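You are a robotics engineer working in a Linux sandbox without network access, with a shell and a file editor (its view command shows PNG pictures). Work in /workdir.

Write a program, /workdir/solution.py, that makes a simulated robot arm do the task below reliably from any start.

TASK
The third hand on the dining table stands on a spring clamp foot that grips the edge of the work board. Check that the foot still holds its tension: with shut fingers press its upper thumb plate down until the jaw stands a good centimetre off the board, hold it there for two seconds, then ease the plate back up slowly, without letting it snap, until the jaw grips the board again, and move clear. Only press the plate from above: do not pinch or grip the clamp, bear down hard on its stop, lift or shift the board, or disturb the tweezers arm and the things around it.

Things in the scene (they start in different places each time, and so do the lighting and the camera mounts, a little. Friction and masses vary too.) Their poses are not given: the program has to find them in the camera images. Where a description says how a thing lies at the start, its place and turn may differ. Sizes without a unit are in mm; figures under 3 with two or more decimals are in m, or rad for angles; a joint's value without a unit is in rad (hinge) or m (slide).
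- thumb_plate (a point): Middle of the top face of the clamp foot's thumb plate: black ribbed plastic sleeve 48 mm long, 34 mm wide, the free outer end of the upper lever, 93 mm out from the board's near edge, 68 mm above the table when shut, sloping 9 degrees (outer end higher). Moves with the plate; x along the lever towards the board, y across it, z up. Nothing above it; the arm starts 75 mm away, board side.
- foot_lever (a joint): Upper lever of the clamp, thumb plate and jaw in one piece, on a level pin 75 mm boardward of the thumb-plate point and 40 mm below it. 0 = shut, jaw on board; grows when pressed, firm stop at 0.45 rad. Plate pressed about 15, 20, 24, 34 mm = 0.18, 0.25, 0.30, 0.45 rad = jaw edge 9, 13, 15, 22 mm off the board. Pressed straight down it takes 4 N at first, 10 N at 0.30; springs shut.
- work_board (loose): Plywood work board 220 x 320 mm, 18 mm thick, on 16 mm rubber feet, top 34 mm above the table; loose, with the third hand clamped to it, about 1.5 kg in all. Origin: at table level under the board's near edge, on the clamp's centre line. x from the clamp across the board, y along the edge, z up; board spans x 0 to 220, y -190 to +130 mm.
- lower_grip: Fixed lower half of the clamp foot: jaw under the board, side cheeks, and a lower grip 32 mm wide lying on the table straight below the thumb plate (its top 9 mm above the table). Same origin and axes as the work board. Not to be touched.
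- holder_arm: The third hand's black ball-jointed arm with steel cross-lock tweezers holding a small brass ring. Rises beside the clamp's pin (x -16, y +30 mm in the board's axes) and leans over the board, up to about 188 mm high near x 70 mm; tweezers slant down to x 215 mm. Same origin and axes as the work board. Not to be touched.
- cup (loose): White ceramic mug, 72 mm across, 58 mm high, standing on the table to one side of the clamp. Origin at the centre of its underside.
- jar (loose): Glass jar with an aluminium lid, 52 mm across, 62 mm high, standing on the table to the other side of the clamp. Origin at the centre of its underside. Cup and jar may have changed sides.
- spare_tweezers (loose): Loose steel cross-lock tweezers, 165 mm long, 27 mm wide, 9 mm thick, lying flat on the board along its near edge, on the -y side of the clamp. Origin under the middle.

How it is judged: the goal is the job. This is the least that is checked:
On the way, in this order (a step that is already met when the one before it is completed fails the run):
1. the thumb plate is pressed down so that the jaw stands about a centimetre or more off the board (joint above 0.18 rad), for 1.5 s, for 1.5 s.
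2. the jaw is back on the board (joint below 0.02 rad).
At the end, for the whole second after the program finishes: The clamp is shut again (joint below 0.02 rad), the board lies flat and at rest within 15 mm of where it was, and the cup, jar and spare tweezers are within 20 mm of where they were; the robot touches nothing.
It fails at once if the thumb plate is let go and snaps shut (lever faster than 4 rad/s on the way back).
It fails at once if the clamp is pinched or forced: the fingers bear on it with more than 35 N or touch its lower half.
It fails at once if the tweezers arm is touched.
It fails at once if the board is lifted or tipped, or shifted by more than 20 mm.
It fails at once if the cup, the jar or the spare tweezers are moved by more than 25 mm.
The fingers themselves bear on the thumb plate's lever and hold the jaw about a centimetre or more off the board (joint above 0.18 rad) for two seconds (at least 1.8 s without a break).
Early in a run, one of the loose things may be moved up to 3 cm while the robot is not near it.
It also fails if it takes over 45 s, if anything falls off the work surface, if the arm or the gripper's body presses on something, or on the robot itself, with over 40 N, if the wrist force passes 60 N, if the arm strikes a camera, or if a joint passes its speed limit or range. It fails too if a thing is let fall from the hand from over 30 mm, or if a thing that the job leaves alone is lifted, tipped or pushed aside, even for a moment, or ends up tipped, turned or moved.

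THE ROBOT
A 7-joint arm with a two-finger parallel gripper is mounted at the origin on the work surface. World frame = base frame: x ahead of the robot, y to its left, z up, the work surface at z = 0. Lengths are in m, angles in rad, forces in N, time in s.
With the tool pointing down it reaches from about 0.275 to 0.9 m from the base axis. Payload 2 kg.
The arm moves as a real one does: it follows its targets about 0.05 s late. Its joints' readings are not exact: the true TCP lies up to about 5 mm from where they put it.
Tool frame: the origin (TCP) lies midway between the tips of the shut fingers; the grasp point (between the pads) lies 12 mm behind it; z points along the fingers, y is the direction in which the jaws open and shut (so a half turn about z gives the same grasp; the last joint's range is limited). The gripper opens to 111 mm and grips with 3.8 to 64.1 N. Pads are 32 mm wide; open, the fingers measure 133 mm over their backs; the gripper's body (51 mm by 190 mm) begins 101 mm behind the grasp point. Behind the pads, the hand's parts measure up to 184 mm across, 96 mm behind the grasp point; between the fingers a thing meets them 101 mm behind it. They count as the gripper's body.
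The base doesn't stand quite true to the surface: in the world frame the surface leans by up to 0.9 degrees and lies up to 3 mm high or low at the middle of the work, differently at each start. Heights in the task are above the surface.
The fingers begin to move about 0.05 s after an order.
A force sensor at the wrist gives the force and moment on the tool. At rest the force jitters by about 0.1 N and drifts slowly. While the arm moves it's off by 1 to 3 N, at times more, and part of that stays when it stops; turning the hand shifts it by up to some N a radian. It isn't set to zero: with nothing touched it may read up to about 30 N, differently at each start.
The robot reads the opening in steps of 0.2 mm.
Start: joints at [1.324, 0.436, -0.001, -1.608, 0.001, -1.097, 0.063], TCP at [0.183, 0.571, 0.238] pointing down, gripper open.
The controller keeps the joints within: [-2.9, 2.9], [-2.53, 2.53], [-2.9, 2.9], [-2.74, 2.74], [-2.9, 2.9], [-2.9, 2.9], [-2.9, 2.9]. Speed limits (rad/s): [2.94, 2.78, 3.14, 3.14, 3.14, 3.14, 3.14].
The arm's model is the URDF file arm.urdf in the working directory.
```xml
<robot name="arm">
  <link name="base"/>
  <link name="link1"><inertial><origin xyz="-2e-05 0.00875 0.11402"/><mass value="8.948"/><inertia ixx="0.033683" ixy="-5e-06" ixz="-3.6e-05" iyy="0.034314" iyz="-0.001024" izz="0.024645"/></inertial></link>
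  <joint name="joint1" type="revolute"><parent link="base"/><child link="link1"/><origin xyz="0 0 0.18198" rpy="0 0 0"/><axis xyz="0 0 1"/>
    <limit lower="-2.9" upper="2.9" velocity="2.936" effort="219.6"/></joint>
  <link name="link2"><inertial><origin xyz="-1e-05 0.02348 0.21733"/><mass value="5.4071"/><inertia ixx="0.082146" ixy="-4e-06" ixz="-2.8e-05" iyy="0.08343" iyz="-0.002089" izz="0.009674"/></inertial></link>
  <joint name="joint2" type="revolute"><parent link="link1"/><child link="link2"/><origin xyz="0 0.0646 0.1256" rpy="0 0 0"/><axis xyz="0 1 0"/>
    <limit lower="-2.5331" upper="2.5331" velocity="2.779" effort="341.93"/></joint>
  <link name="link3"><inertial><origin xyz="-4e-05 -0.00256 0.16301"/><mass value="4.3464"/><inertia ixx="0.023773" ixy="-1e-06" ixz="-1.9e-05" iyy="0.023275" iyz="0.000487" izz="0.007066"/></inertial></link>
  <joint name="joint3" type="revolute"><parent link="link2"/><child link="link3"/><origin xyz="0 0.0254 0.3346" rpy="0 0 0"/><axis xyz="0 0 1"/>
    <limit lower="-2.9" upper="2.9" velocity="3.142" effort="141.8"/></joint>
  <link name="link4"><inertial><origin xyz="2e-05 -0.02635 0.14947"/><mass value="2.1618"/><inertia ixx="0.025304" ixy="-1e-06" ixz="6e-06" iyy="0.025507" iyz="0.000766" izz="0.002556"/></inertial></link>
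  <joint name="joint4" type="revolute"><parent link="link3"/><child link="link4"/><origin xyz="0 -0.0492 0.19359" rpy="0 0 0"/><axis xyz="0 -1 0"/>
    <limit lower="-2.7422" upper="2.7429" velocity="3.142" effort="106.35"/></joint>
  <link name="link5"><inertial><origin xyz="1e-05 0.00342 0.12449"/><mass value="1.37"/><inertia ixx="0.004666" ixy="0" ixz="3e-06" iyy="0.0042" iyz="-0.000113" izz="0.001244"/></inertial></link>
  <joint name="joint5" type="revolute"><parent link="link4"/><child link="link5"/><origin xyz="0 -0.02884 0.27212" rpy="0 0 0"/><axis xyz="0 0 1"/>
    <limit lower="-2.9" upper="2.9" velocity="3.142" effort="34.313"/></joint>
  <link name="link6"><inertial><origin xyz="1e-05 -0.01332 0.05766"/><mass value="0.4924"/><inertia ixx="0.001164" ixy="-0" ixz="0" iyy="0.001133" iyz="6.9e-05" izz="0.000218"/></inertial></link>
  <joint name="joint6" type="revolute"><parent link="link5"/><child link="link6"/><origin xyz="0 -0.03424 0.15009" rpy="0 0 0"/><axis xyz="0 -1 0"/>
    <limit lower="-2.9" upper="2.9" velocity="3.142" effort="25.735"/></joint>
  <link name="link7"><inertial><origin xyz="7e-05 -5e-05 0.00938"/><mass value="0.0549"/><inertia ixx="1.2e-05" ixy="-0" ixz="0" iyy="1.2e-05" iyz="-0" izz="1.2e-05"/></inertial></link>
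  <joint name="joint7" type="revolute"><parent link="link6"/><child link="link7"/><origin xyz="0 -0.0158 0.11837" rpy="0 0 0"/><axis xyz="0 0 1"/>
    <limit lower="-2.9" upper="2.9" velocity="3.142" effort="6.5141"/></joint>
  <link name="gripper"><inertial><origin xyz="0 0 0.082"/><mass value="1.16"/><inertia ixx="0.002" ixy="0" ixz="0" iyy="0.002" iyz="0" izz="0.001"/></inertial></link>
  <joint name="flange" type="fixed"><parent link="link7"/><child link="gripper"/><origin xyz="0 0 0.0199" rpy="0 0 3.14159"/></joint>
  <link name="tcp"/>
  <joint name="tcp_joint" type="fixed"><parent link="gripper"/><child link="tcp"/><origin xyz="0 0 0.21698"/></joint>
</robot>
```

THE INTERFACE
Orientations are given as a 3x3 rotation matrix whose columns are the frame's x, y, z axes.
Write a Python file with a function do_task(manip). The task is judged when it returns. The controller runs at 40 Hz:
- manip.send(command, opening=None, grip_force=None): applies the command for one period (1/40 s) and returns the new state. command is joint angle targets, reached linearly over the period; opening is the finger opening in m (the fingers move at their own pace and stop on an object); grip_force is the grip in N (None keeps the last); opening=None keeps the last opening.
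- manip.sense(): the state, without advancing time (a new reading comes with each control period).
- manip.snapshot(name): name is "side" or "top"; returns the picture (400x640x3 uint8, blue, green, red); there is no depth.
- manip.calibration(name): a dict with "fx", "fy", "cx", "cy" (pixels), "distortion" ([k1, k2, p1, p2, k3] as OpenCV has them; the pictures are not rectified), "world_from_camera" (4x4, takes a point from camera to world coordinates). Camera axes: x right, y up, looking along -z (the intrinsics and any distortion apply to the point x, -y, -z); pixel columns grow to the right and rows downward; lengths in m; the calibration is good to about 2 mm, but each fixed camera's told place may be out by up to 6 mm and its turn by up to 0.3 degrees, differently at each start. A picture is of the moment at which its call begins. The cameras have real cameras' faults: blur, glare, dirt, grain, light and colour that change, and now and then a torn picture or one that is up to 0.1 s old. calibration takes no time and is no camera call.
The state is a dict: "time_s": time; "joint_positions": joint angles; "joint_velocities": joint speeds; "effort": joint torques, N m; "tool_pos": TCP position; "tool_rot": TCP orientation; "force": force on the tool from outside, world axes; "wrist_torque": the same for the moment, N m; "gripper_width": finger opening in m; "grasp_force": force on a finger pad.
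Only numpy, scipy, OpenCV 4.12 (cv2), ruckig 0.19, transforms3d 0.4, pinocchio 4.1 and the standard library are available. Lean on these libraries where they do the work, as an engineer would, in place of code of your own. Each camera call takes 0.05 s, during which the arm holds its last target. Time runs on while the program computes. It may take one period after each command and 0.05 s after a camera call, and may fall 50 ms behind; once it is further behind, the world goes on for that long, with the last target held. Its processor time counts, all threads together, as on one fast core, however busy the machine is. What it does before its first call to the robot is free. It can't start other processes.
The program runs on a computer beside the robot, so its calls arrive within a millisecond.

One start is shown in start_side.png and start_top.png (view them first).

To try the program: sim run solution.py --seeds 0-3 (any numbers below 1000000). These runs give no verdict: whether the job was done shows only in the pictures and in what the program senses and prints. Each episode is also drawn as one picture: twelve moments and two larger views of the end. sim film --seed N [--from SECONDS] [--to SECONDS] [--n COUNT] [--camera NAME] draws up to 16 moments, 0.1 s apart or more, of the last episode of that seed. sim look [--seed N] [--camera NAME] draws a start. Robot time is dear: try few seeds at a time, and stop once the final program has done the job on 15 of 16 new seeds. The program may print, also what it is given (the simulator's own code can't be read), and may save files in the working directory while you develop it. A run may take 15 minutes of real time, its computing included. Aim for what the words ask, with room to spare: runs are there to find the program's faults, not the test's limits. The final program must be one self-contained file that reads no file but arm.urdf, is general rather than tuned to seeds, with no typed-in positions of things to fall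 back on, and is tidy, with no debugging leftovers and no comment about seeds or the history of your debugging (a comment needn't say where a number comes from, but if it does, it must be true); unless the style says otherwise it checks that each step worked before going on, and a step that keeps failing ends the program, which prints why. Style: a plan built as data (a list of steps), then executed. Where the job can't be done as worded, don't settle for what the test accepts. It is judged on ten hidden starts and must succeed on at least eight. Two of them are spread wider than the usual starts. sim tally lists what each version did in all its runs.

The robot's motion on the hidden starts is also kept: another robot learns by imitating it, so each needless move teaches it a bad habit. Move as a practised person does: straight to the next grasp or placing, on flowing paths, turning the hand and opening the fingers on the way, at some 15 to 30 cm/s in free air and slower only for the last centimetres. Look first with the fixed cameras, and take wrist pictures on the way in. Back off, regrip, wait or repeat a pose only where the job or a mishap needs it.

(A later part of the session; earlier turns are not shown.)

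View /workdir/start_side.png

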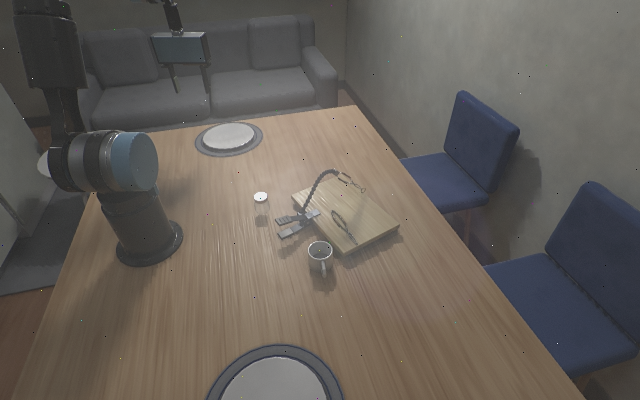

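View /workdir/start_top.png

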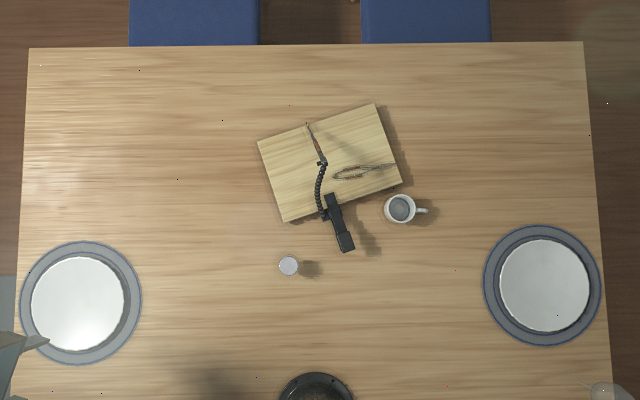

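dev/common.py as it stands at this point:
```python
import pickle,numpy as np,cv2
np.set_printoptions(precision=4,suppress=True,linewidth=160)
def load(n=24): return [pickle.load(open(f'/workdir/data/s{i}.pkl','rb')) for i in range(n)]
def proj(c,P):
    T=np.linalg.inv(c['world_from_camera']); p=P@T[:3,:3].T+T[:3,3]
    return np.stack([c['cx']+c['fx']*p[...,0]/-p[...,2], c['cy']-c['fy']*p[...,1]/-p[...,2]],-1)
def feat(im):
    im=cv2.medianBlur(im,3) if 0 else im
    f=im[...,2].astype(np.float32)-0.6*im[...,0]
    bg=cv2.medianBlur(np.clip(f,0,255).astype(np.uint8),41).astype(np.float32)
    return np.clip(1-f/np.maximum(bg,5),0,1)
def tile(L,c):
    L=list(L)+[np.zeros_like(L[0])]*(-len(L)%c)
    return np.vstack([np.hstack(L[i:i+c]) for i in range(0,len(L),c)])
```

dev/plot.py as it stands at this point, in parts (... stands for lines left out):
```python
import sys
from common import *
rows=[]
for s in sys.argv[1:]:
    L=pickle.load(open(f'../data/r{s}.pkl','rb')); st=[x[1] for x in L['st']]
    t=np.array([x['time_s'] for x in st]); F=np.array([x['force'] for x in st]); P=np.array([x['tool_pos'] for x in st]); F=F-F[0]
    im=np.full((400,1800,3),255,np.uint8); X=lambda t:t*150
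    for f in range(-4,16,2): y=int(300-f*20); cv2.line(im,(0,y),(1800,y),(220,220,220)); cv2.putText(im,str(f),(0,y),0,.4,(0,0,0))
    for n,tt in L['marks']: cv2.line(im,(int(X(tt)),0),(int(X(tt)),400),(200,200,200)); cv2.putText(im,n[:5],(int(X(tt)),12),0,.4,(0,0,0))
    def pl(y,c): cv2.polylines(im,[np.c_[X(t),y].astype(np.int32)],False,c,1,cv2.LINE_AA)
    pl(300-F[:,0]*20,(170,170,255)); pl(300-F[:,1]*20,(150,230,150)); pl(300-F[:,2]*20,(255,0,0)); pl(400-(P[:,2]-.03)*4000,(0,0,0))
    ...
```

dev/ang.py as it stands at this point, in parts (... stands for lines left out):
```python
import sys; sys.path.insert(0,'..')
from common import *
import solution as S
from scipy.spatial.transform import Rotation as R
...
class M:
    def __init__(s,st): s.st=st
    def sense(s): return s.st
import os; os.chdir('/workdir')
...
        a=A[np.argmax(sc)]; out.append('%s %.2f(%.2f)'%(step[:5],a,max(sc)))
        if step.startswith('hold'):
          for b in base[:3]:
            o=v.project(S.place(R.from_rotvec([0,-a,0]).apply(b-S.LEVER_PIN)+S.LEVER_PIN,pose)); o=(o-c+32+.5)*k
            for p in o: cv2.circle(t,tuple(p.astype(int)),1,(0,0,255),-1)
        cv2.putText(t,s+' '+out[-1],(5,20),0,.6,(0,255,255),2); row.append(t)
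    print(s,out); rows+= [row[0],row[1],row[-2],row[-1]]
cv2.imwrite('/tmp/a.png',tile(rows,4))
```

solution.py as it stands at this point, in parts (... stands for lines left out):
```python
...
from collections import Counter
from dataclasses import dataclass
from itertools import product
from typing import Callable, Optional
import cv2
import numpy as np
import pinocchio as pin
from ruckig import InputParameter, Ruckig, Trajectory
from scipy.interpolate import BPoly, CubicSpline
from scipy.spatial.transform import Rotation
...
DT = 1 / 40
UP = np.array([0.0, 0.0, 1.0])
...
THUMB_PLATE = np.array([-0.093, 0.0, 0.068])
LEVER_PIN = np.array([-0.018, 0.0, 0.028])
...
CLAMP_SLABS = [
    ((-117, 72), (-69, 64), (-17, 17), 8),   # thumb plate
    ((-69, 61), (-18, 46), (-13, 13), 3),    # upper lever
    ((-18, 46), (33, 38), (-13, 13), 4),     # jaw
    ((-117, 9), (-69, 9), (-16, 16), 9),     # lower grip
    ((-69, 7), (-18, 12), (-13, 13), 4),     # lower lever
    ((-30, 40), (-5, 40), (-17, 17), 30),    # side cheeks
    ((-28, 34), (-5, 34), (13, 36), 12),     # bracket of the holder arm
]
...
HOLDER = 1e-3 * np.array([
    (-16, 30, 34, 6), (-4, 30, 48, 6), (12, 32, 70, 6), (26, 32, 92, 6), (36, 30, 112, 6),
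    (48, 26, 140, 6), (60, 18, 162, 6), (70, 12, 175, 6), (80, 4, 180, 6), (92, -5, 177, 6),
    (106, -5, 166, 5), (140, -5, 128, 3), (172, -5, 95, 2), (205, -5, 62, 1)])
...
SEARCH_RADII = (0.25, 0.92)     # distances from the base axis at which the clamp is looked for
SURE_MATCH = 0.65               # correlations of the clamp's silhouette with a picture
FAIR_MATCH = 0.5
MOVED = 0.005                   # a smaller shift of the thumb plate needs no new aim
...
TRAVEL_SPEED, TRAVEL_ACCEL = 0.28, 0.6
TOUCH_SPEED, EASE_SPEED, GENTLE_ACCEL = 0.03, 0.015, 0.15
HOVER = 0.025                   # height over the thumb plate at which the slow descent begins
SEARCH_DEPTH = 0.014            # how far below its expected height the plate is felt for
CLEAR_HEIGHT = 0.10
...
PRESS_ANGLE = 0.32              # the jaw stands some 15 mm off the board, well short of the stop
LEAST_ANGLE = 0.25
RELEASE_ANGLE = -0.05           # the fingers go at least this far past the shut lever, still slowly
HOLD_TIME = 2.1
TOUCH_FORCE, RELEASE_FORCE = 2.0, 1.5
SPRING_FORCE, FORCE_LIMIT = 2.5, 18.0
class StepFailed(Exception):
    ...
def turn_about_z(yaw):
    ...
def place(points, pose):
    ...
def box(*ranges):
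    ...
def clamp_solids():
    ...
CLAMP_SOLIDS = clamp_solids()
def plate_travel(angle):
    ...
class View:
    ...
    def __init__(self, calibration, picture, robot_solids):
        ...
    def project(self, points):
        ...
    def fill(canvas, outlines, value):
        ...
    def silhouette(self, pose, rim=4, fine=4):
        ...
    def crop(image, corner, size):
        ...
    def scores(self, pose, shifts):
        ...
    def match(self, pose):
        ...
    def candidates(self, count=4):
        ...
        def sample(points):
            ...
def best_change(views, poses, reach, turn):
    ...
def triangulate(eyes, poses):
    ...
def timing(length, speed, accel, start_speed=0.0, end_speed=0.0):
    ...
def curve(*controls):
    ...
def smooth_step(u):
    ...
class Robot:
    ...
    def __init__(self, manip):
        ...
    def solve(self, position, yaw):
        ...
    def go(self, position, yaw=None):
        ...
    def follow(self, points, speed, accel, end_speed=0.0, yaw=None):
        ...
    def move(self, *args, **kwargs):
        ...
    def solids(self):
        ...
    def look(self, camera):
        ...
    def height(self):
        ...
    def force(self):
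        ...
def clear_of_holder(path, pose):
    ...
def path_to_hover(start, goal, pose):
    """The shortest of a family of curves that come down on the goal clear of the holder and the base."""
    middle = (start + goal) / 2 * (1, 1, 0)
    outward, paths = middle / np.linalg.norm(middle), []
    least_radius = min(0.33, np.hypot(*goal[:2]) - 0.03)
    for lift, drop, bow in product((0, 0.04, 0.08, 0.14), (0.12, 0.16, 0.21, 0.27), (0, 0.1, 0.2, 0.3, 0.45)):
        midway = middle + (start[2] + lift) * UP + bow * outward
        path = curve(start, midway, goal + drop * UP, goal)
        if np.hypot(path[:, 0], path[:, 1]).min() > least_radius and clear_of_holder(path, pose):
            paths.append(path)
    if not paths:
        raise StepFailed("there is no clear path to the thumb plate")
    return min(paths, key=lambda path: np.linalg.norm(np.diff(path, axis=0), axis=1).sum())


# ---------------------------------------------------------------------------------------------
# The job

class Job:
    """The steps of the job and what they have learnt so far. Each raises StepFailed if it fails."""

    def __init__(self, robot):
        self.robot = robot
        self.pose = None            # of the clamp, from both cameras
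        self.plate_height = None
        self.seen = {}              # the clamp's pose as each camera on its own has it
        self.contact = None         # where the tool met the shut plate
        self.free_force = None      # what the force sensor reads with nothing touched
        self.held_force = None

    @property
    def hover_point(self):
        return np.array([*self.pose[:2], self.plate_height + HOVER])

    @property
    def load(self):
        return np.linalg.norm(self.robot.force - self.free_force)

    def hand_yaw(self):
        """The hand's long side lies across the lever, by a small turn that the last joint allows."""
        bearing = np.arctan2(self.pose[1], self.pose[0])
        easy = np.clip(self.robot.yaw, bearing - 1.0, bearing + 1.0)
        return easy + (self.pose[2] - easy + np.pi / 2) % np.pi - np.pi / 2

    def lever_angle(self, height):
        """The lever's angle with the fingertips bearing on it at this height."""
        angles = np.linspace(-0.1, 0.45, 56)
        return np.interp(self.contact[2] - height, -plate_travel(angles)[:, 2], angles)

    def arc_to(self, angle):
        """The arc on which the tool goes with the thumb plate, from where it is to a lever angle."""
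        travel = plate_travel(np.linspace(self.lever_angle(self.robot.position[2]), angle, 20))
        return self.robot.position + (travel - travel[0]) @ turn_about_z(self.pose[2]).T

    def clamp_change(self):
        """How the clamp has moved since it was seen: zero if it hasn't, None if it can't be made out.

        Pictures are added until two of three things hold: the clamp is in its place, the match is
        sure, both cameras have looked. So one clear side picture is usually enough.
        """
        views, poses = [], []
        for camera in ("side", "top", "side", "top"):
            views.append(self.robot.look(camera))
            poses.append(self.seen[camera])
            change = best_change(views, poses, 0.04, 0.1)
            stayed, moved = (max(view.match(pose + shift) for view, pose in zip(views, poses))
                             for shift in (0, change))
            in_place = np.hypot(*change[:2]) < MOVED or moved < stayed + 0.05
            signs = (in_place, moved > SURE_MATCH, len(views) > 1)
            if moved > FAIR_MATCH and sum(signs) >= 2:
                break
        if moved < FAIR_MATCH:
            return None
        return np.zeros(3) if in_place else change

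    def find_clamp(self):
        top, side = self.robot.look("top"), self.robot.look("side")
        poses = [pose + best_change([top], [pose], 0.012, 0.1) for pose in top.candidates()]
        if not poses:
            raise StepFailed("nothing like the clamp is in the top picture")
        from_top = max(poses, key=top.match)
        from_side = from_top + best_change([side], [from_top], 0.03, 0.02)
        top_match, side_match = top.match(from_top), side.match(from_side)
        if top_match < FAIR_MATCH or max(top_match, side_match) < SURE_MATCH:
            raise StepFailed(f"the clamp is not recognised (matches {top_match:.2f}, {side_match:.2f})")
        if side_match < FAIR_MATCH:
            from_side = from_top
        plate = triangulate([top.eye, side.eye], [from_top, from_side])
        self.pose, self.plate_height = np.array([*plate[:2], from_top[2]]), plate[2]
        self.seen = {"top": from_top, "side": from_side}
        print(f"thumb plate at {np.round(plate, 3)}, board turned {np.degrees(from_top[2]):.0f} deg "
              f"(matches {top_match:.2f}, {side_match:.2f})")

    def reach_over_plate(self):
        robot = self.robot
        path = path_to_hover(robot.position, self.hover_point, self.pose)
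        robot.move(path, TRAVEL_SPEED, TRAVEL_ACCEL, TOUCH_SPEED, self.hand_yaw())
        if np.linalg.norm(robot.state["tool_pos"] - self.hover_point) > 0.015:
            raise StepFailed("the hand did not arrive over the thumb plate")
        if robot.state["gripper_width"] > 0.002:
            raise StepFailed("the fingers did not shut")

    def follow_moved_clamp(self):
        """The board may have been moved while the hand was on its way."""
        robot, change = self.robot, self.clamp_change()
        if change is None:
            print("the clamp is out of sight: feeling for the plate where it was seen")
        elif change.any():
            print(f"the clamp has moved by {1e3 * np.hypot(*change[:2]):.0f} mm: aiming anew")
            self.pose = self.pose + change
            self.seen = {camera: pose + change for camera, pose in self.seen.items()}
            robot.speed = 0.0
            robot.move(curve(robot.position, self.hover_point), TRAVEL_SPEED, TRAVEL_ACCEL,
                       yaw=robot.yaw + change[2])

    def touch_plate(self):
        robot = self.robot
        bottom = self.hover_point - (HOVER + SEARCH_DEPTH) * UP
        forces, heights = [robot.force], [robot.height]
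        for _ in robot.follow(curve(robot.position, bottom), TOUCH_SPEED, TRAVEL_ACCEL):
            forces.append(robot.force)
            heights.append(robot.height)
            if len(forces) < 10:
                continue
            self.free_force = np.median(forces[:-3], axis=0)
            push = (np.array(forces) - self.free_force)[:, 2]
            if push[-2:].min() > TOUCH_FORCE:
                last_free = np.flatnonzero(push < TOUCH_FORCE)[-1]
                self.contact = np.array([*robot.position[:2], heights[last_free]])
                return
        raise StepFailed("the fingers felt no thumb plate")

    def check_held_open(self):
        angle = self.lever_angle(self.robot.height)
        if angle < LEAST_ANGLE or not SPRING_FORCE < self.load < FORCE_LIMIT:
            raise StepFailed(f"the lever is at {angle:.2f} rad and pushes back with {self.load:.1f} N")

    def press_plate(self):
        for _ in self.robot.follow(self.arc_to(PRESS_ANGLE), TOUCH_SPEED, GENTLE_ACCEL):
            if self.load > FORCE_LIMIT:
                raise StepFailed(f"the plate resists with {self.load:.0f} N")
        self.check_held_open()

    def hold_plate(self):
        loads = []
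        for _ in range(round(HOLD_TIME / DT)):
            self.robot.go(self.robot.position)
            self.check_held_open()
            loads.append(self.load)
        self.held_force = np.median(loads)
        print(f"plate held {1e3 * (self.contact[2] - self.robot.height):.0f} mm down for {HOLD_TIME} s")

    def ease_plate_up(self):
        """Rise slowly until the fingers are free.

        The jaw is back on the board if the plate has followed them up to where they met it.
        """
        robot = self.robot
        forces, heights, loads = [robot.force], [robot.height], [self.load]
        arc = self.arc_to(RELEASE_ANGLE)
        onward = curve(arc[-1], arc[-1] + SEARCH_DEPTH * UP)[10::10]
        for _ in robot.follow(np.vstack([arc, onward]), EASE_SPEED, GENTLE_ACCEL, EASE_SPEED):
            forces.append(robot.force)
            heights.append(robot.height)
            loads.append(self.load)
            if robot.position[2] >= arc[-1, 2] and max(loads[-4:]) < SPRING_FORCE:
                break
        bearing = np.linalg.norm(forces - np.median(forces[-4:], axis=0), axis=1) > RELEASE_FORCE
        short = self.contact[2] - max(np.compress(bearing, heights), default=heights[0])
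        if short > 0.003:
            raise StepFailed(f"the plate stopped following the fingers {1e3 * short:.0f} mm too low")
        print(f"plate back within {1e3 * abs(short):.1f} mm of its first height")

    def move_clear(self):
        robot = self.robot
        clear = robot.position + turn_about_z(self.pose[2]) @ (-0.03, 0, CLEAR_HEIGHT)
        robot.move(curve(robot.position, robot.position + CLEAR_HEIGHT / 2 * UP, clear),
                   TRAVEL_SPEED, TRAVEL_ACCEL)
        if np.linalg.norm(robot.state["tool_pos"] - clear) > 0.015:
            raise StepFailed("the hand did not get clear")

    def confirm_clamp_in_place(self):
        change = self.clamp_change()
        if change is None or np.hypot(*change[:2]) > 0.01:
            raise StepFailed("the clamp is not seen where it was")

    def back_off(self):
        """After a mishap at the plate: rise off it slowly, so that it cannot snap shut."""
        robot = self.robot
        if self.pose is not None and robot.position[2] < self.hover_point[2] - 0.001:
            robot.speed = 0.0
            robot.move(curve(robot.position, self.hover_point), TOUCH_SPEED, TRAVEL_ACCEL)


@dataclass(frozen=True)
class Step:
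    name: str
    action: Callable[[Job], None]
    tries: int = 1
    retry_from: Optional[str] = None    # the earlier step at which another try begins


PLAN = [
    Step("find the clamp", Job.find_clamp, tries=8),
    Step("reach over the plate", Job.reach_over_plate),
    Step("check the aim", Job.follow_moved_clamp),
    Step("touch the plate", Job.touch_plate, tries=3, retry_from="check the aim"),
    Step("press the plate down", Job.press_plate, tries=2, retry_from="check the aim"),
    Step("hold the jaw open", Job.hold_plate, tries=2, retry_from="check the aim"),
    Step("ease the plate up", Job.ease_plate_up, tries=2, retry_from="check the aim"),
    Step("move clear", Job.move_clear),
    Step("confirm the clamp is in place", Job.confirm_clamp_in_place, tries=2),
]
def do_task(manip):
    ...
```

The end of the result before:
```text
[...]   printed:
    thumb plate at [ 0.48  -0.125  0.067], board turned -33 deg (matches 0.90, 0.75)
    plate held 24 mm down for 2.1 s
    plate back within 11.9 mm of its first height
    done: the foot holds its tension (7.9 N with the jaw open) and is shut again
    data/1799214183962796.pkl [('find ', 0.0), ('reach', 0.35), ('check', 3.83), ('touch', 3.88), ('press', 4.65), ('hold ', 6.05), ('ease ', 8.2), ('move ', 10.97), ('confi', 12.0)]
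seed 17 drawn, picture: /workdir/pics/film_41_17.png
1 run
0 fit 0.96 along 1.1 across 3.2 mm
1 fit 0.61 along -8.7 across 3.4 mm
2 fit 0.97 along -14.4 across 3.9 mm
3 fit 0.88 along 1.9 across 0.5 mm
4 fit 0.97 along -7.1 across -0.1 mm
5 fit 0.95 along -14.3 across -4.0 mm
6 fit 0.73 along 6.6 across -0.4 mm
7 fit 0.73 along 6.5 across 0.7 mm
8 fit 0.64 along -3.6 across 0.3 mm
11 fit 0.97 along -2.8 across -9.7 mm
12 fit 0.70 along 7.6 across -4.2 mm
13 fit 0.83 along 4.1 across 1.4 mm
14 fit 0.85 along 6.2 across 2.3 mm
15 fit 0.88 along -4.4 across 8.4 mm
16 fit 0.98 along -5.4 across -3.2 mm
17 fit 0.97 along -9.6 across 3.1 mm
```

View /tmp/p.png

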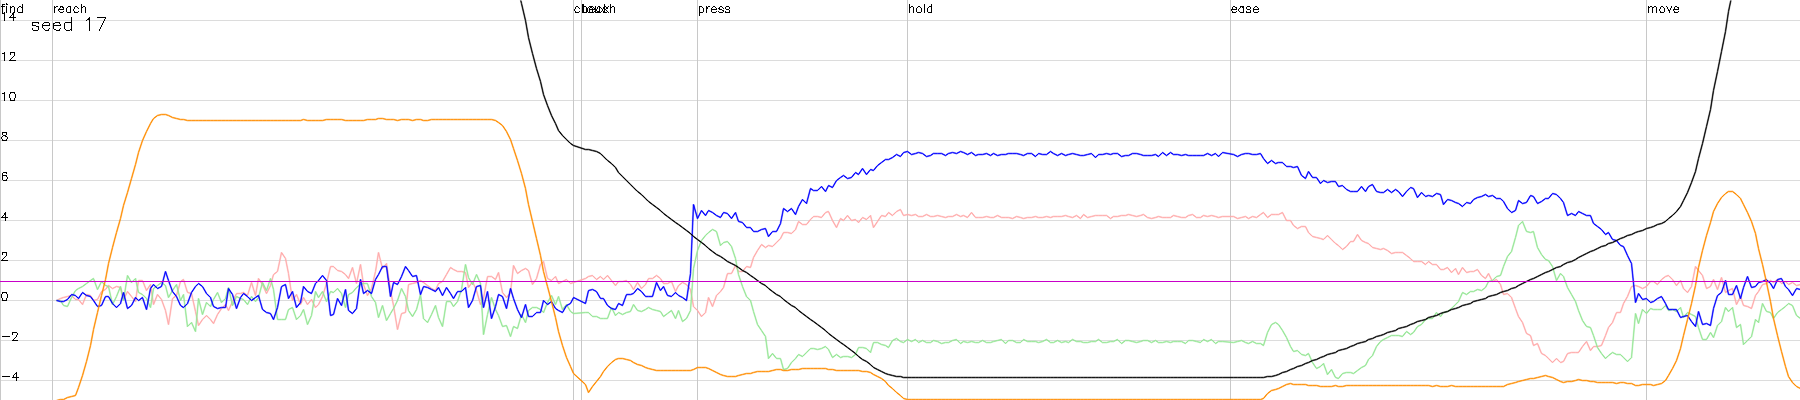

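```bash
cd /workdir/dev; cat > t5.py <<'E'
import sys,os; sys.path.insert(0,'/workdir'); from common import *; os.chdir('/workdir')
import solution as S
tiles=[]
for s in (0,1,2,3,4,5,6,7,8,11,12,13,14,15,16):
    L=pickle.load(open(f'data/r{s}.pkl','rb')); mk=dict((a[:5],b) for a,b in L['marks'])
    st=[x[1] for x in L['st'] if x[1]['time_s']<=mk['press']][-1]; sh=[x[1] for x in L['st'] if x[1]['time_s']<=mk['ease ']][-1]
    print(s,'yaw %.0f'%np.degrees(L['pose'][2]),'meas-cmd',((st['tool_pos'][:2]-L['pose'][:2])*1e3).round(1),'tilt',np.degrees(sh['tool_rot'][:2,2]).round(2),'side-top',((L['seen']['side']-L['seen']['top'])[:2]*1e3).round(1))
    n,st,im,_=[p for p in L['pics'] if p[3].startswith('confirm the clamp') and p[0]=='side'][0]
    v=S.View(L['cal'][n],im,[]); c=v.project(st['tool_pos']+[0,0,.09]).astype(int); k=5
    t=cv2.resize(v.crop(im,c-(42,42),(84,84)),None,fx=k,fy=k,interpolation=cv2.INTER_CUBIC)
    for b in(S.box((-.016,.016),(-.008,.008),(-.1,0)),S.box((-.0255,.0255),(-.095,.095),(-.19,-.113))):
        o=(v.project(b@st['tool_rot'].T+st['tool_pos'])-c+42+.5)*k; cv2.polylines(t,[cv2.convexHull(o.astype(np.int32))],True,(0,0,255))
    cv2.putText(t,str(s),(5,20),0,.6,(0,255,255),2); tiles.append(t)
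cv2.imwrite('/tmp/a.png',tile(tiles,5))
E
python3 t5.py
```

View /tmp/a.png

```text
0 yaw 6 meas-cmd [-0.4  0. ] tilt [-0.03  0.  ] side-top [-7. -2.]
1 yaw -36 meas-cmd [-0.3  0.4] tilt [ 0.03 -0.02] side-top [  5. -17.]
2 yaw -91 meas-cmd [0.1 0.4] tilt [ 0.01 -0.05] side-top [-1.  5.]
3 yaw 143 meas-cmd [ 0.4 -0.1] tilt [ 0.18 -0.08] side-top [-2. -1.]
4 yaw -31 meas-cmd [-0.3  0.5] tilt [-0.09  0.  ] side-top [0. 1.]
5 yaw -96 meas-cmd [0.1 0.8] tilt [0.06 0.11] side-top [1. 4.]
6 yaw 83 meas-cmd [ 0.1 -0. ] tilt [-0.03 -0.08] side-top [ 5. 10.]
7 yaw 127 meas-cmd [0.2 0. ] tilt [ 0.19 -0.11] side-top [-2.  8.]
8 yaw -16 meas-cmd [-0.4  0. ] tilt [-0.13 -0.06] side-top [-2. -9.]
11 yaw -133 meas-cmd [0.4 0.4] tilt [0.19 0.12] side-top [7. 0.]
12 yaw 143 meas-cmd [ 0.5 -0.1] tilt [ 0.22 -0.07] side-top [-9.  3.]
13 yaw 75 meas-cmd [-0.1 -0.2] tilt [-0.08 -0.14] side-top [-8.  1.]
14 yaw 89 meas-cmd [ 0.1 -0.1] tilt [ 0.03 -0.11] side-top [ 0. -6.]
15 yaw 64 meas-cmd [-0.2 -0.2] tilt [-0.08 -0.1 ] side-top [-1. -6.]
16 yaw -73 meas-cmd [0.  0.1] tilt [-0.01  0.04] side-top [3. 2.]
```

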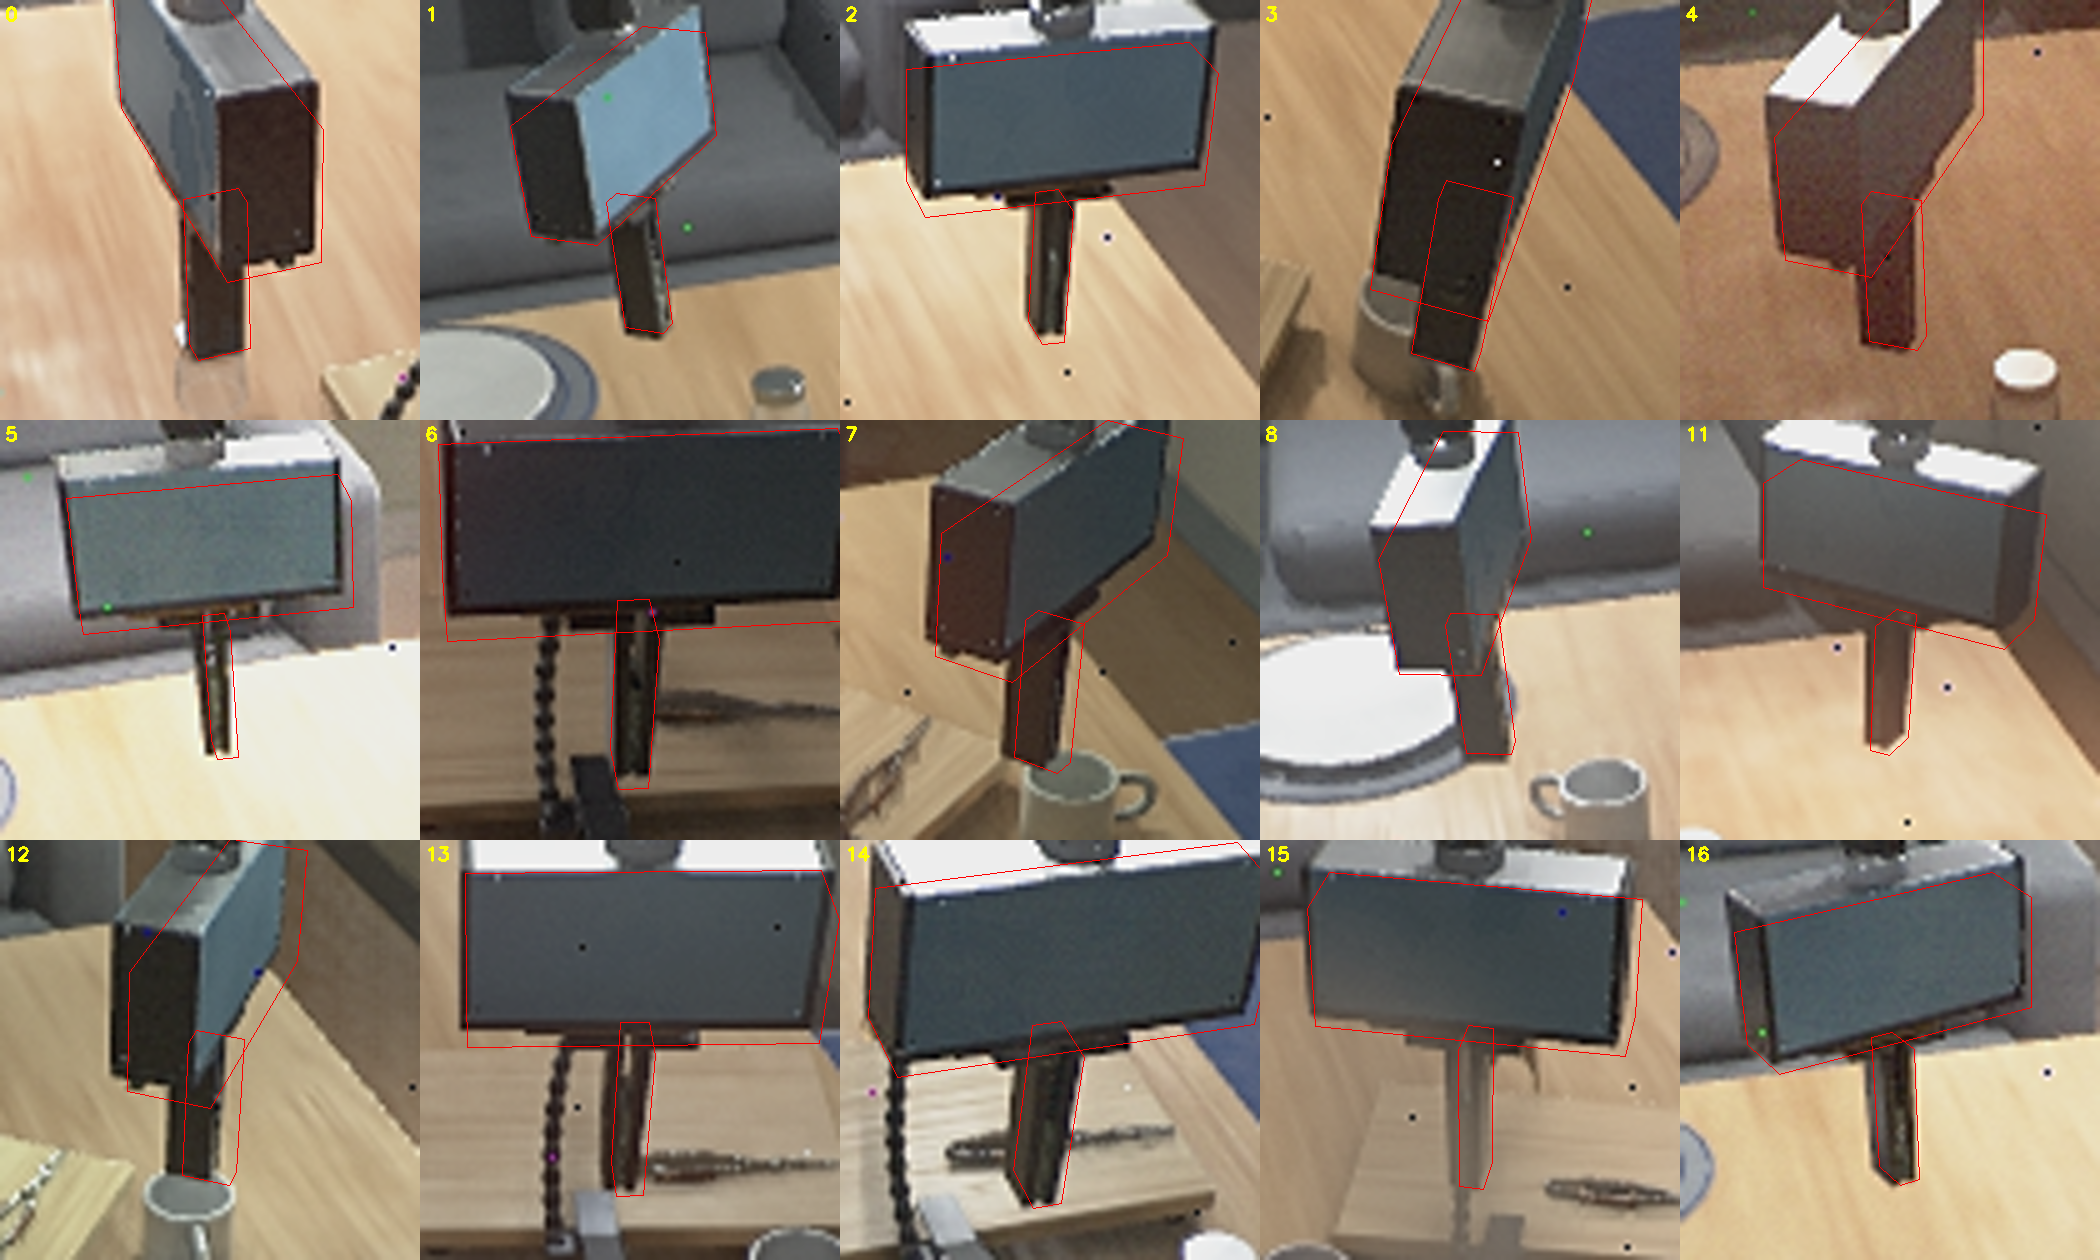

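```bash
cd /workdir; sim run solution.py --seeds 1000-1007
```

```text
seed 1000: ran (12.06 s, 0.31 s of it while the program computed)
  peaks (forces smoothed over 0.04 s; joint_speed as a share of its limit): {'wrist_N': 9.01, 'joint_speed': 0.22}
  printed:
    thumb plate at [0.592 0.104 0.067], board turned -91 deg (matches 0.89, 0.87)
    plate held 26 mm down for 2.1 s
    plate back within 0.7 mm of its first height
    done: the foot holds its tension (8.7 N with the jaw open) and is shut again
seed 1001: ran (12.18 s, 0.23 s of it while the program computed)
  peaks (forces smoothed over 0.04 s; joint_speed as a share of its limit): {'wrist_N': 11.25, 'joint_speed': 0.22}
  printed:
    thumb plate at [ 0.492 -0.029  0.069], board turned -1 deg (matches 0.89, 0.79)
    plate held 26 mm down for 2.1 s
    plate back within 0.7 mm of its first height
    done: the foot holds its tension (11.1 N with the jaw open) and is shut again
seed 1002: ran (12.98 s, 0.31 s of it while the program computed)
  peaks (forces smoothed over 0.04 s; joint_speed as a share of its limit): {'wrist_N': 9.61, 'joint_speed': 0.24}
  printed:
    thumb plate at [ 0.533 -0.253  0.068], board turned 78 deg (matches 0.83, 0.88)
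    plate held 26 mm down for 2.1 s
    plate back within 0.7 mm of its first height
    done: the foot holds its tension (9.6 N with the jaw open) and is shut again
seed 1003: ran (12.76 s, 0.28 s of it while the program computed)
  peaks (forces smoothed over 0.04 s; joint_speed as a share of its limit): {'wrist_N': 13.08, 'joint_speed': 0.28}
  printed:
    thumb plate at [ 0.517 -0.129  0.068], board turned 99 deg (matches 0.82, 0.77)
    plate held 25 mm down for 2.1 s
    plate back within 0.4 mm of its first height
    done: the foot holds its tension (13.1 N with the jaw open) and is shut again
seed 1004: ran (12.36 s, 0.26 s of it while the program computed)
  peaks (forces smoothed over 0.04 s; joint_speed as a share of its limit): {'wrist_N': 9.27, 'joint_speed': 0.23}
  printed:
    thumb plate at [ 0.5   -0.075  0.068], board turned -3 deg (matches 0.86, 0.72)
    plate held 26 mm down for 2.1 s
    plate back within 0.8 mm of its first height
    done: the foot holds its tension (8.9 N with the jaw open) and is shut again
seed 1005: ran (11.57 s, 0.24 s of it while the program computed)
  peaks (forces smoothed over 0.04 s; joint_speed as a share of its limit): {'wrist_N': 10.43, 'joint_speed': 0.18}
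  printed:
    thumb plate at [0.539 0.204 0.069], board turned -13 deg (matches 0.85, 0.79)
    plate held 26 mm down for 2.1 s
    plate back within 0.5 mm of its first height
    done: the foot holds its tension (10.7 N with the jaw open) and is shut again
seed 1006: ran (12.97 s, 0.17 s of it while the program computed)
  peaks (forces smoothed over 0.04 s; joint_speed as a share of its limit): {'wrist_N': 10.37, 'joint_speed': 0.21}
  printed:
    thumb plate at [ 0.669 -0.216  0.068], board turned 77 deg (matches 0.87, 0.91)
    plate held 25 mm down for 2.1 s
    plate back within 0.3 mm of its first height
    done: the foot holds its tension (10.2 N with the jaw open) and is shut again
seed 1007: ran (11.87 s, 0.32 s of it while the program computed)
  peaks (forces smoothed over 0.04 s; joint_speed as a share of its limit): {'wrist_N': 8.86, 'joint_speed': 0.22}
  printed:
    thumb plate at [0.422 0.066 0.068], board turned 27 deg (matches 0.90, 0.83)
    plate held 26 mm down for 2.1 s
    plate back within 0.8 mm of its first height
    done: the foot holds its tension (8.8 N with the jaw open) and is shut again
seed 1000 drawn, picture: /workdir/pics/film_49_1000.png
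seed 1001 drawn, picture: /workdir/pics/film_49_1001.png
seed 1002 drawn, picture: /workdir/pics/film_49_1002.png
seed 1003 drawn, picture: /workdir/pics/film_49_1003.png
seed 1004 drawn, picture: /workdir/pics/film_49_1004.png
seed 1005 drawn, picture: /workdir/pics/film_49_1005.png
seed 1006 drawn, picture: /workdir/pics/film_49_1006.png
seed 1007 drawn, picture: /workdir/pics/film_49_1007.png
8 run
```

```bash
cd /workdir; sim run solution.py --seeds 1008-1015; python3 - <<'E'
import cv2,glob,numpy as np
fs=[sorted(glob.glob(f'pics/film_*_{s}.png'))[-1] for s in range(1000,1016)]
T=[]
for f in fs:
    im=cv2.imread(f); c=lambda r,k: im[r*225+40:r*225+200,k*300+90:k*300+260]
    t=cv2.resize(np.hstack([c(0,0),c(1,2),c(2,3)]),None,fx=1.9,fy=1.9,interpolation=cv2.INTER_CUBIC); cv2.putText(t,f[-8:-4],(5,20),0,.7,(0,255,255),2); T.append(t)
for k in (0,1): cv2.imwrite(f'/tmp/fin{k}.png',np.vstack([np.hstack(T[i:i+2]) for i in range(8*k,8*k+8,2)]))
E
```

View /tmp/fin0.png

View /tmp/fin1.png

```text
seed 1008: ran (12.38 s, 0.26 s of it while the program computed)
  peaks (forces smoothed over 0.04 s; joint_speed as a share of its limit): {'wrist_N': 10.67, 'joint_speed': 0.27}
  printed:
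    thumb plate at [0.714 0.05  0.068], board turned 119 deg (matches 0.80, 0.83)
    plate held 24 mm down for 2.1 s
    plate back within 0.4 mm of its first height
    done: the foot holds its tension (10.5 N with the jaw open) and is shut again
seed 1009: ran (12.4 s, 0.3 s of it while the program computed)
  peaks (forces smoothed over 0.04 s; joint_speed as a share of its limit): {'wrist_N': 11.79, 'joint_speed': 0.32}
  printed:
    thumb plate at [ 0.481 -0.076  0.069], board turned -67 deg (matches 0.87, 0.75)
    plate held 26 mm down for 2.1 s
    plate back within 0.4 mm of its first height
    done: the foot holds its tension (11.8 N with the jaw open) and is shut again
seed 1010: ran (12.05 s, 0.33 s of it while the program computed)
  peaks (forces smoothed over 0.04 s; joint_speed as a share of its limit): {'wrist_N': 10.47, 'joint_speed': 0.17}
  printed:
    thumb plate at [0.636 0.153 0.068], board turned -168 deg (matches 0.90, 0.44)
    plate held 25 mm down for 2.1 s
    plate back within 0.5 mm of its first height
    done: the foot holds its tension (10.4 N with the jaw open) and is shut again
seed 1011: ran (12.82 s, 0.28 s of it while the program computed)
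  peaks (forces smoothed over 0.04 s; joint_speed as a share of its limit): {'wrist_N': 12.39, 'joint_speed': 0.24}
  printed:
    thumb plate at [ 0.531 -0.215  0.067], board turned 39 deg (matches 0.86, 0.89)
    plate held 26 mm down for 2.1 s
    plate back within 0.5 mm of its first height
    done: the foot holds its tension (12.1 N with the jaw open) and is shut again
seed 1012: ran (12.18 s, 0.18 s of it while the program computed)
  peaks (forces smoothed over 0.04 s; joint_speed as a share of its limit): {'wrist_N': 12.75, 'joint_speed': 0.19}
  printed:
    thumb plate at [0.644 0.041 0.07 ], board turned 71 deg (matches 0.90, 0.89)
    plate held 25 mm down for 2.1 s
    plate back within 0.4 mm of its first height
    done: the foot holds its tension (12.7 N with the jaw open) and is shut again
seed 1013: ran (13.24 s, 0.24 s of it while the program computed)
  peaks (forces smoothed over 0.04 s; joint_speed as a share of its limit): {'wrist_N': 9.58, 'joint_speed': 0.27}
  printed:
    thumb plate at [ 0.469 -0.332  0.066], board turned 58 deg (matches 0.85, 0.82)
    plate held 26 mm down for 2.1 s
    plate back within 0.0 mm of its first height
    done: the foot holds its tension (9.6 N with the jaw open) and is shut again
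seed 1014: ran (11.38 s, 0.23 s of it while the program computed)
  peaks (forces smoothed over 0.04 s; joint_speed as a share of its limit): {'wrist_N': 9.62, 'joint_speed': 0.45}
  printed:
    thumb plate at [0.487 0.236 0.066], board turned -24 deg (matches 0.88, 0.70)
    plate held 26 mm down for 2.1 s
    plate back within 0.8 mm of its first height
    done: the foot holds its tension (9.8 N with the jaw open) and is shut again
seed 1015: ran (12.5 s, 0.25 s of it while the program computed)
  peaks (forces smoothed over 0.04 s; joint_speed as a share of its limit): {'wrist_N': 10.84, 'joint_speed': 0.31}
  printed:
    thumb plate at [0.697 0.01  0.069], board turned 145 deg (matches 0.87, 0.73)
    plate held 25 mm down for 2.1 s
    plate back within 0.6 mm of its first height
    done: the foot holds its tension (10.7 N with the jaw open) and is shut again
seed 1008 drawn, picture: /workdir/pics/film_57_1008.png
seed 1009 drawn, picture: /workdir/pics/film_57_1009.png
seed 1010 drawn, picture: /workdir/pics/film_57_1010.png
seed 1011 drawn, picture: /workdir/pics/film_57_1011.png
seed 1012 drawn, picture: /workdir/pics/film_57_1012.png
seed 1013 drawn, picture: /workdir/pics/film_57_1013.png
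seed 1014 drawn, picture: /workdir/pics/film_57_1014.png
seed 1015 drawn, picture: /workdir/pics/film_57_1015.png
8 run
```

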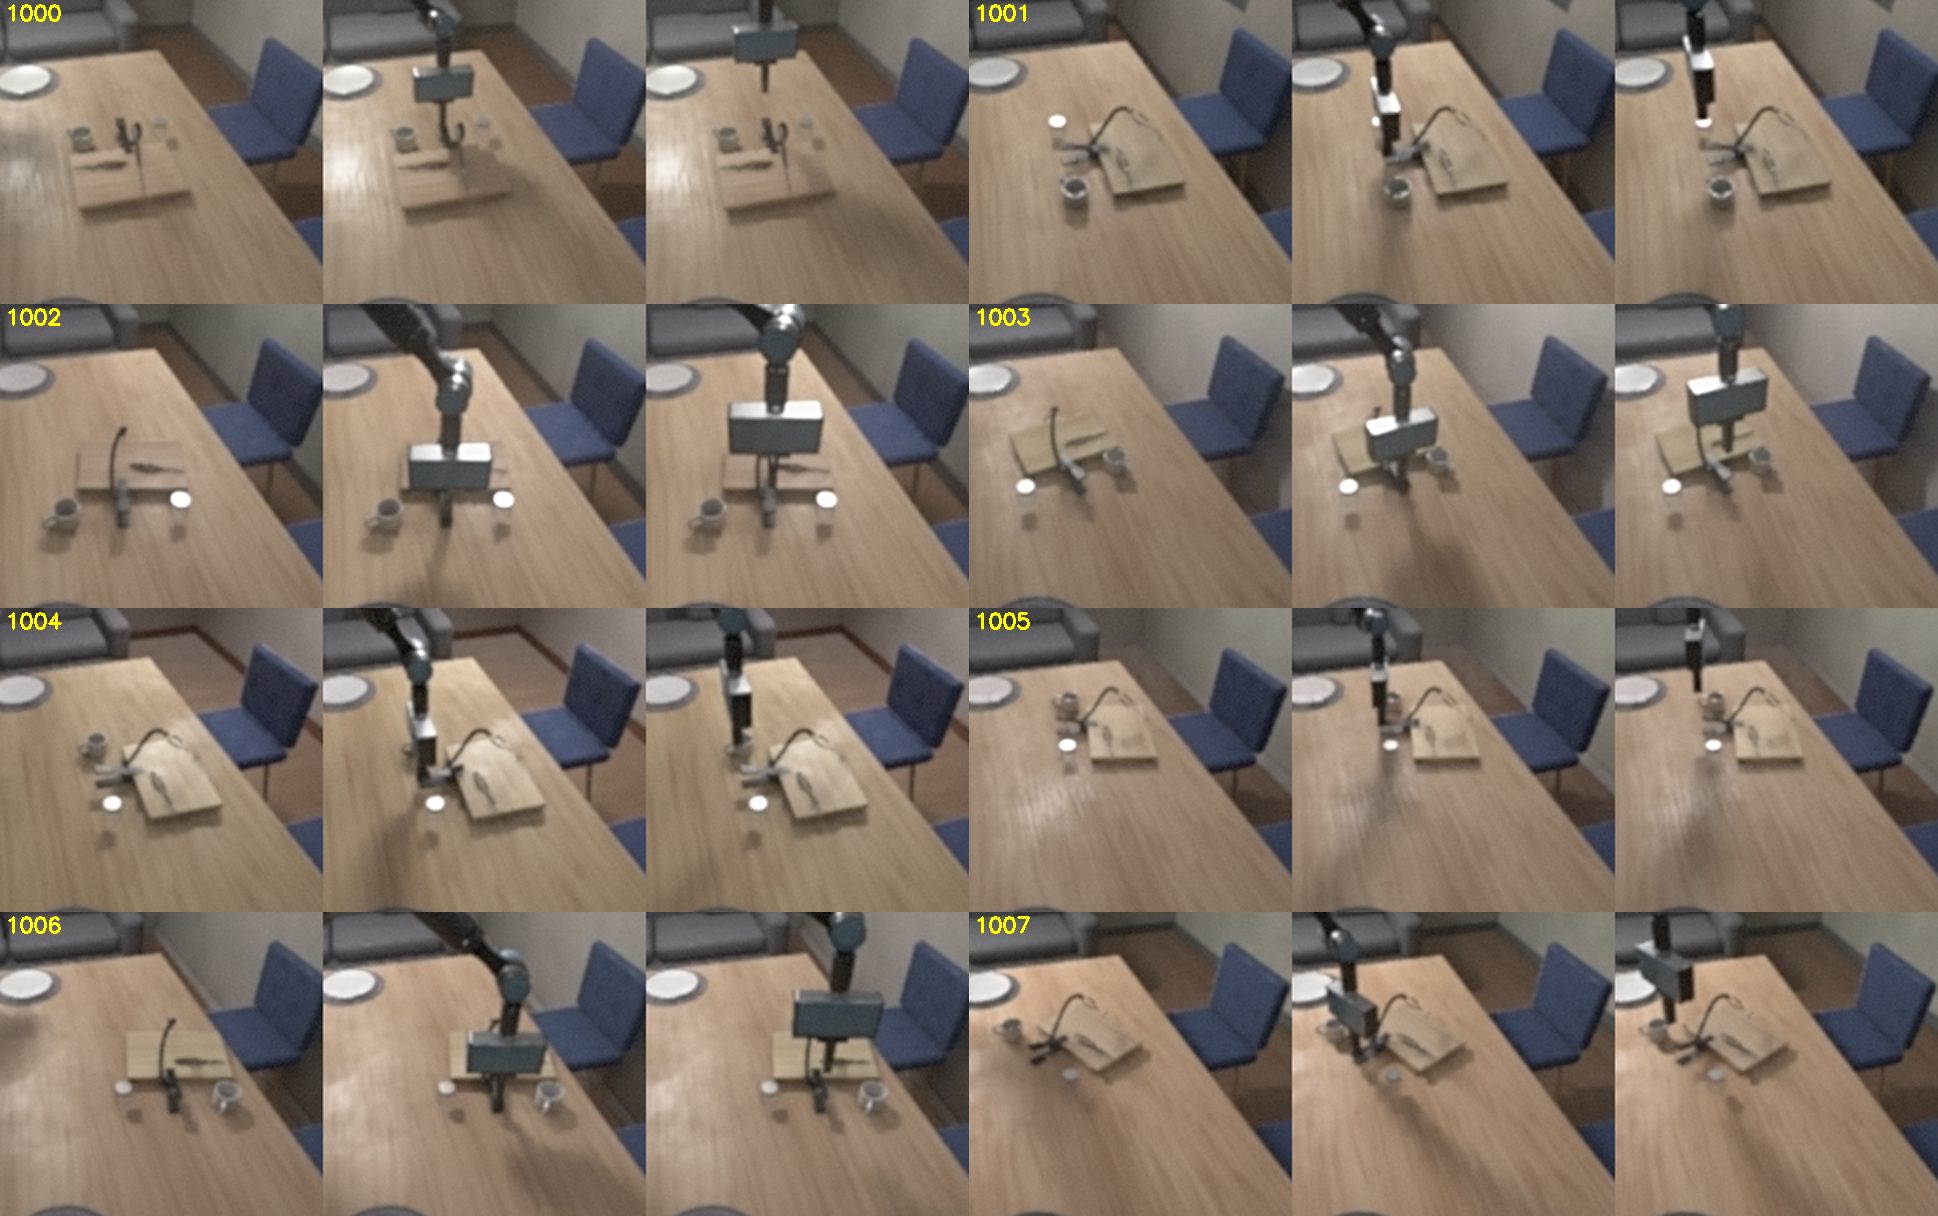

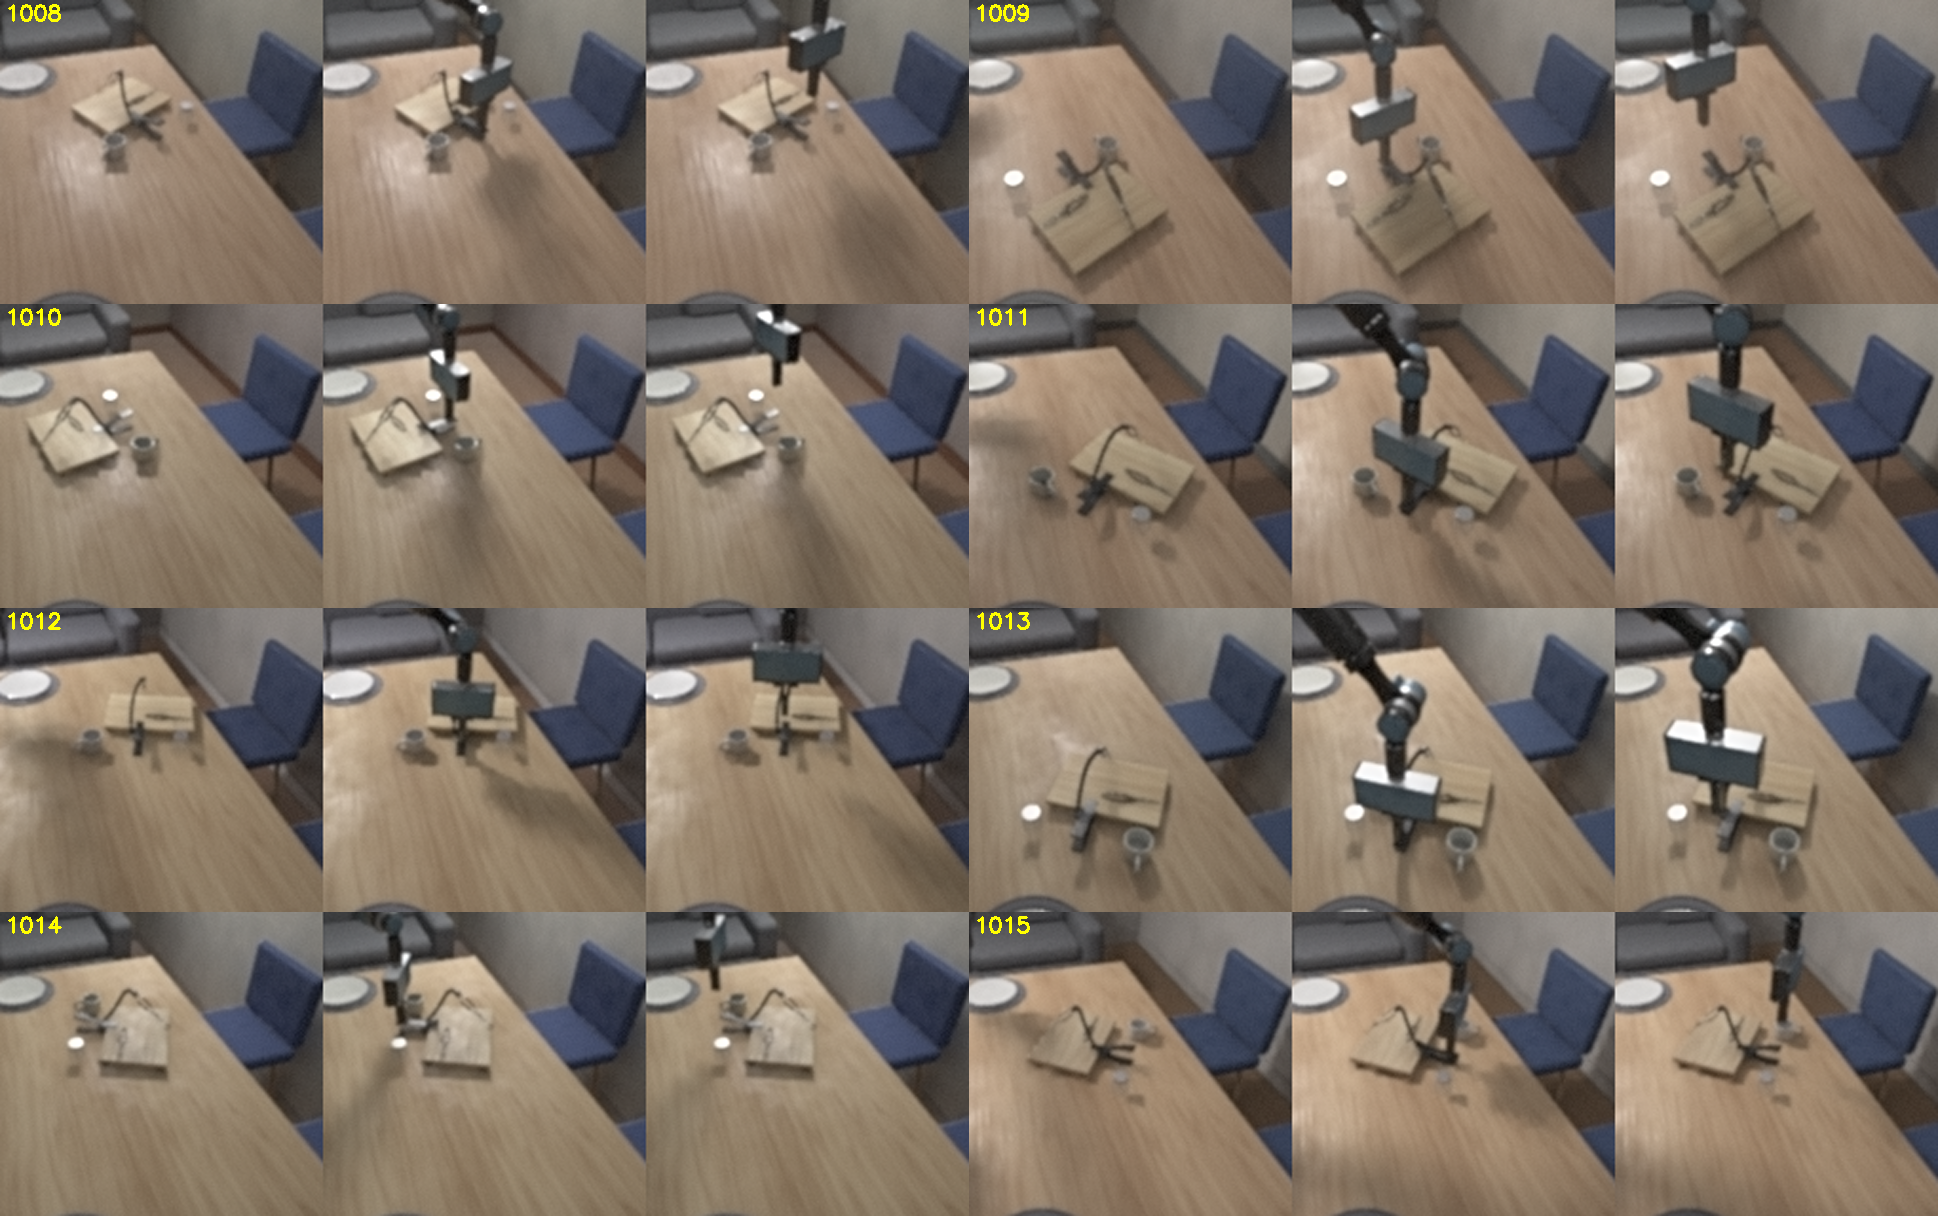

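```bash
cd /workdir; sim tally; rm -rf __pycache__; grep -n -i "seed\|debug\|open(" solution.py
```

```text
version 1, dev/grab.py: 24 runs, on seeds 0-23; peak wrist force 0 N, highest fall 0 mm, largest shift of a thing to be left alone 0 mm
version 2, dev/logged.py: 3 runs, on seeds 0-2; peak wrist force 9 N, highest fall 0 mm, largest shift of a thing to be left alone 0 mm
version 3, dev/logged.py: 6 runs, on seeds 3-8; peak wrist force 12 N, highest fall 0 mm, largest shift of a thing to be left alone 0 mm
version 4, dev/logged.py: 5 runs, on seeds 11-15; peak wrist force 12 N, highest fall 0 mm, largest shift of a thing to be left alone 0 mm
version 5, dev/logged.py: 1 runs, on seeds 16; peak wrist force 12 N, highest fall 0 mm, largest shift of a thing to be left alone 0 mm
version 6, dev/logged.py: 1 runs, on seeds 17; peak wrist force 8 N, highest fall 0 mm, largest shift of a thing to be left alone 0 mm
version 7, dev/logged.py: 1 runs, on seeds 17; peak wrist force 8 N, highest fall 0 mm, largest shift of a thing to be left alone 0 mm
version 8, solution.py as it stands: 16 runs, on seeds 1000-1015; peak wrist force 13 N, highest fall 0 mm, largest shift of a thing to be left alone 0 mm
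479:    def check_held_open(self):
488:        self.check_held_open()
494:            self.check_held_open()
```

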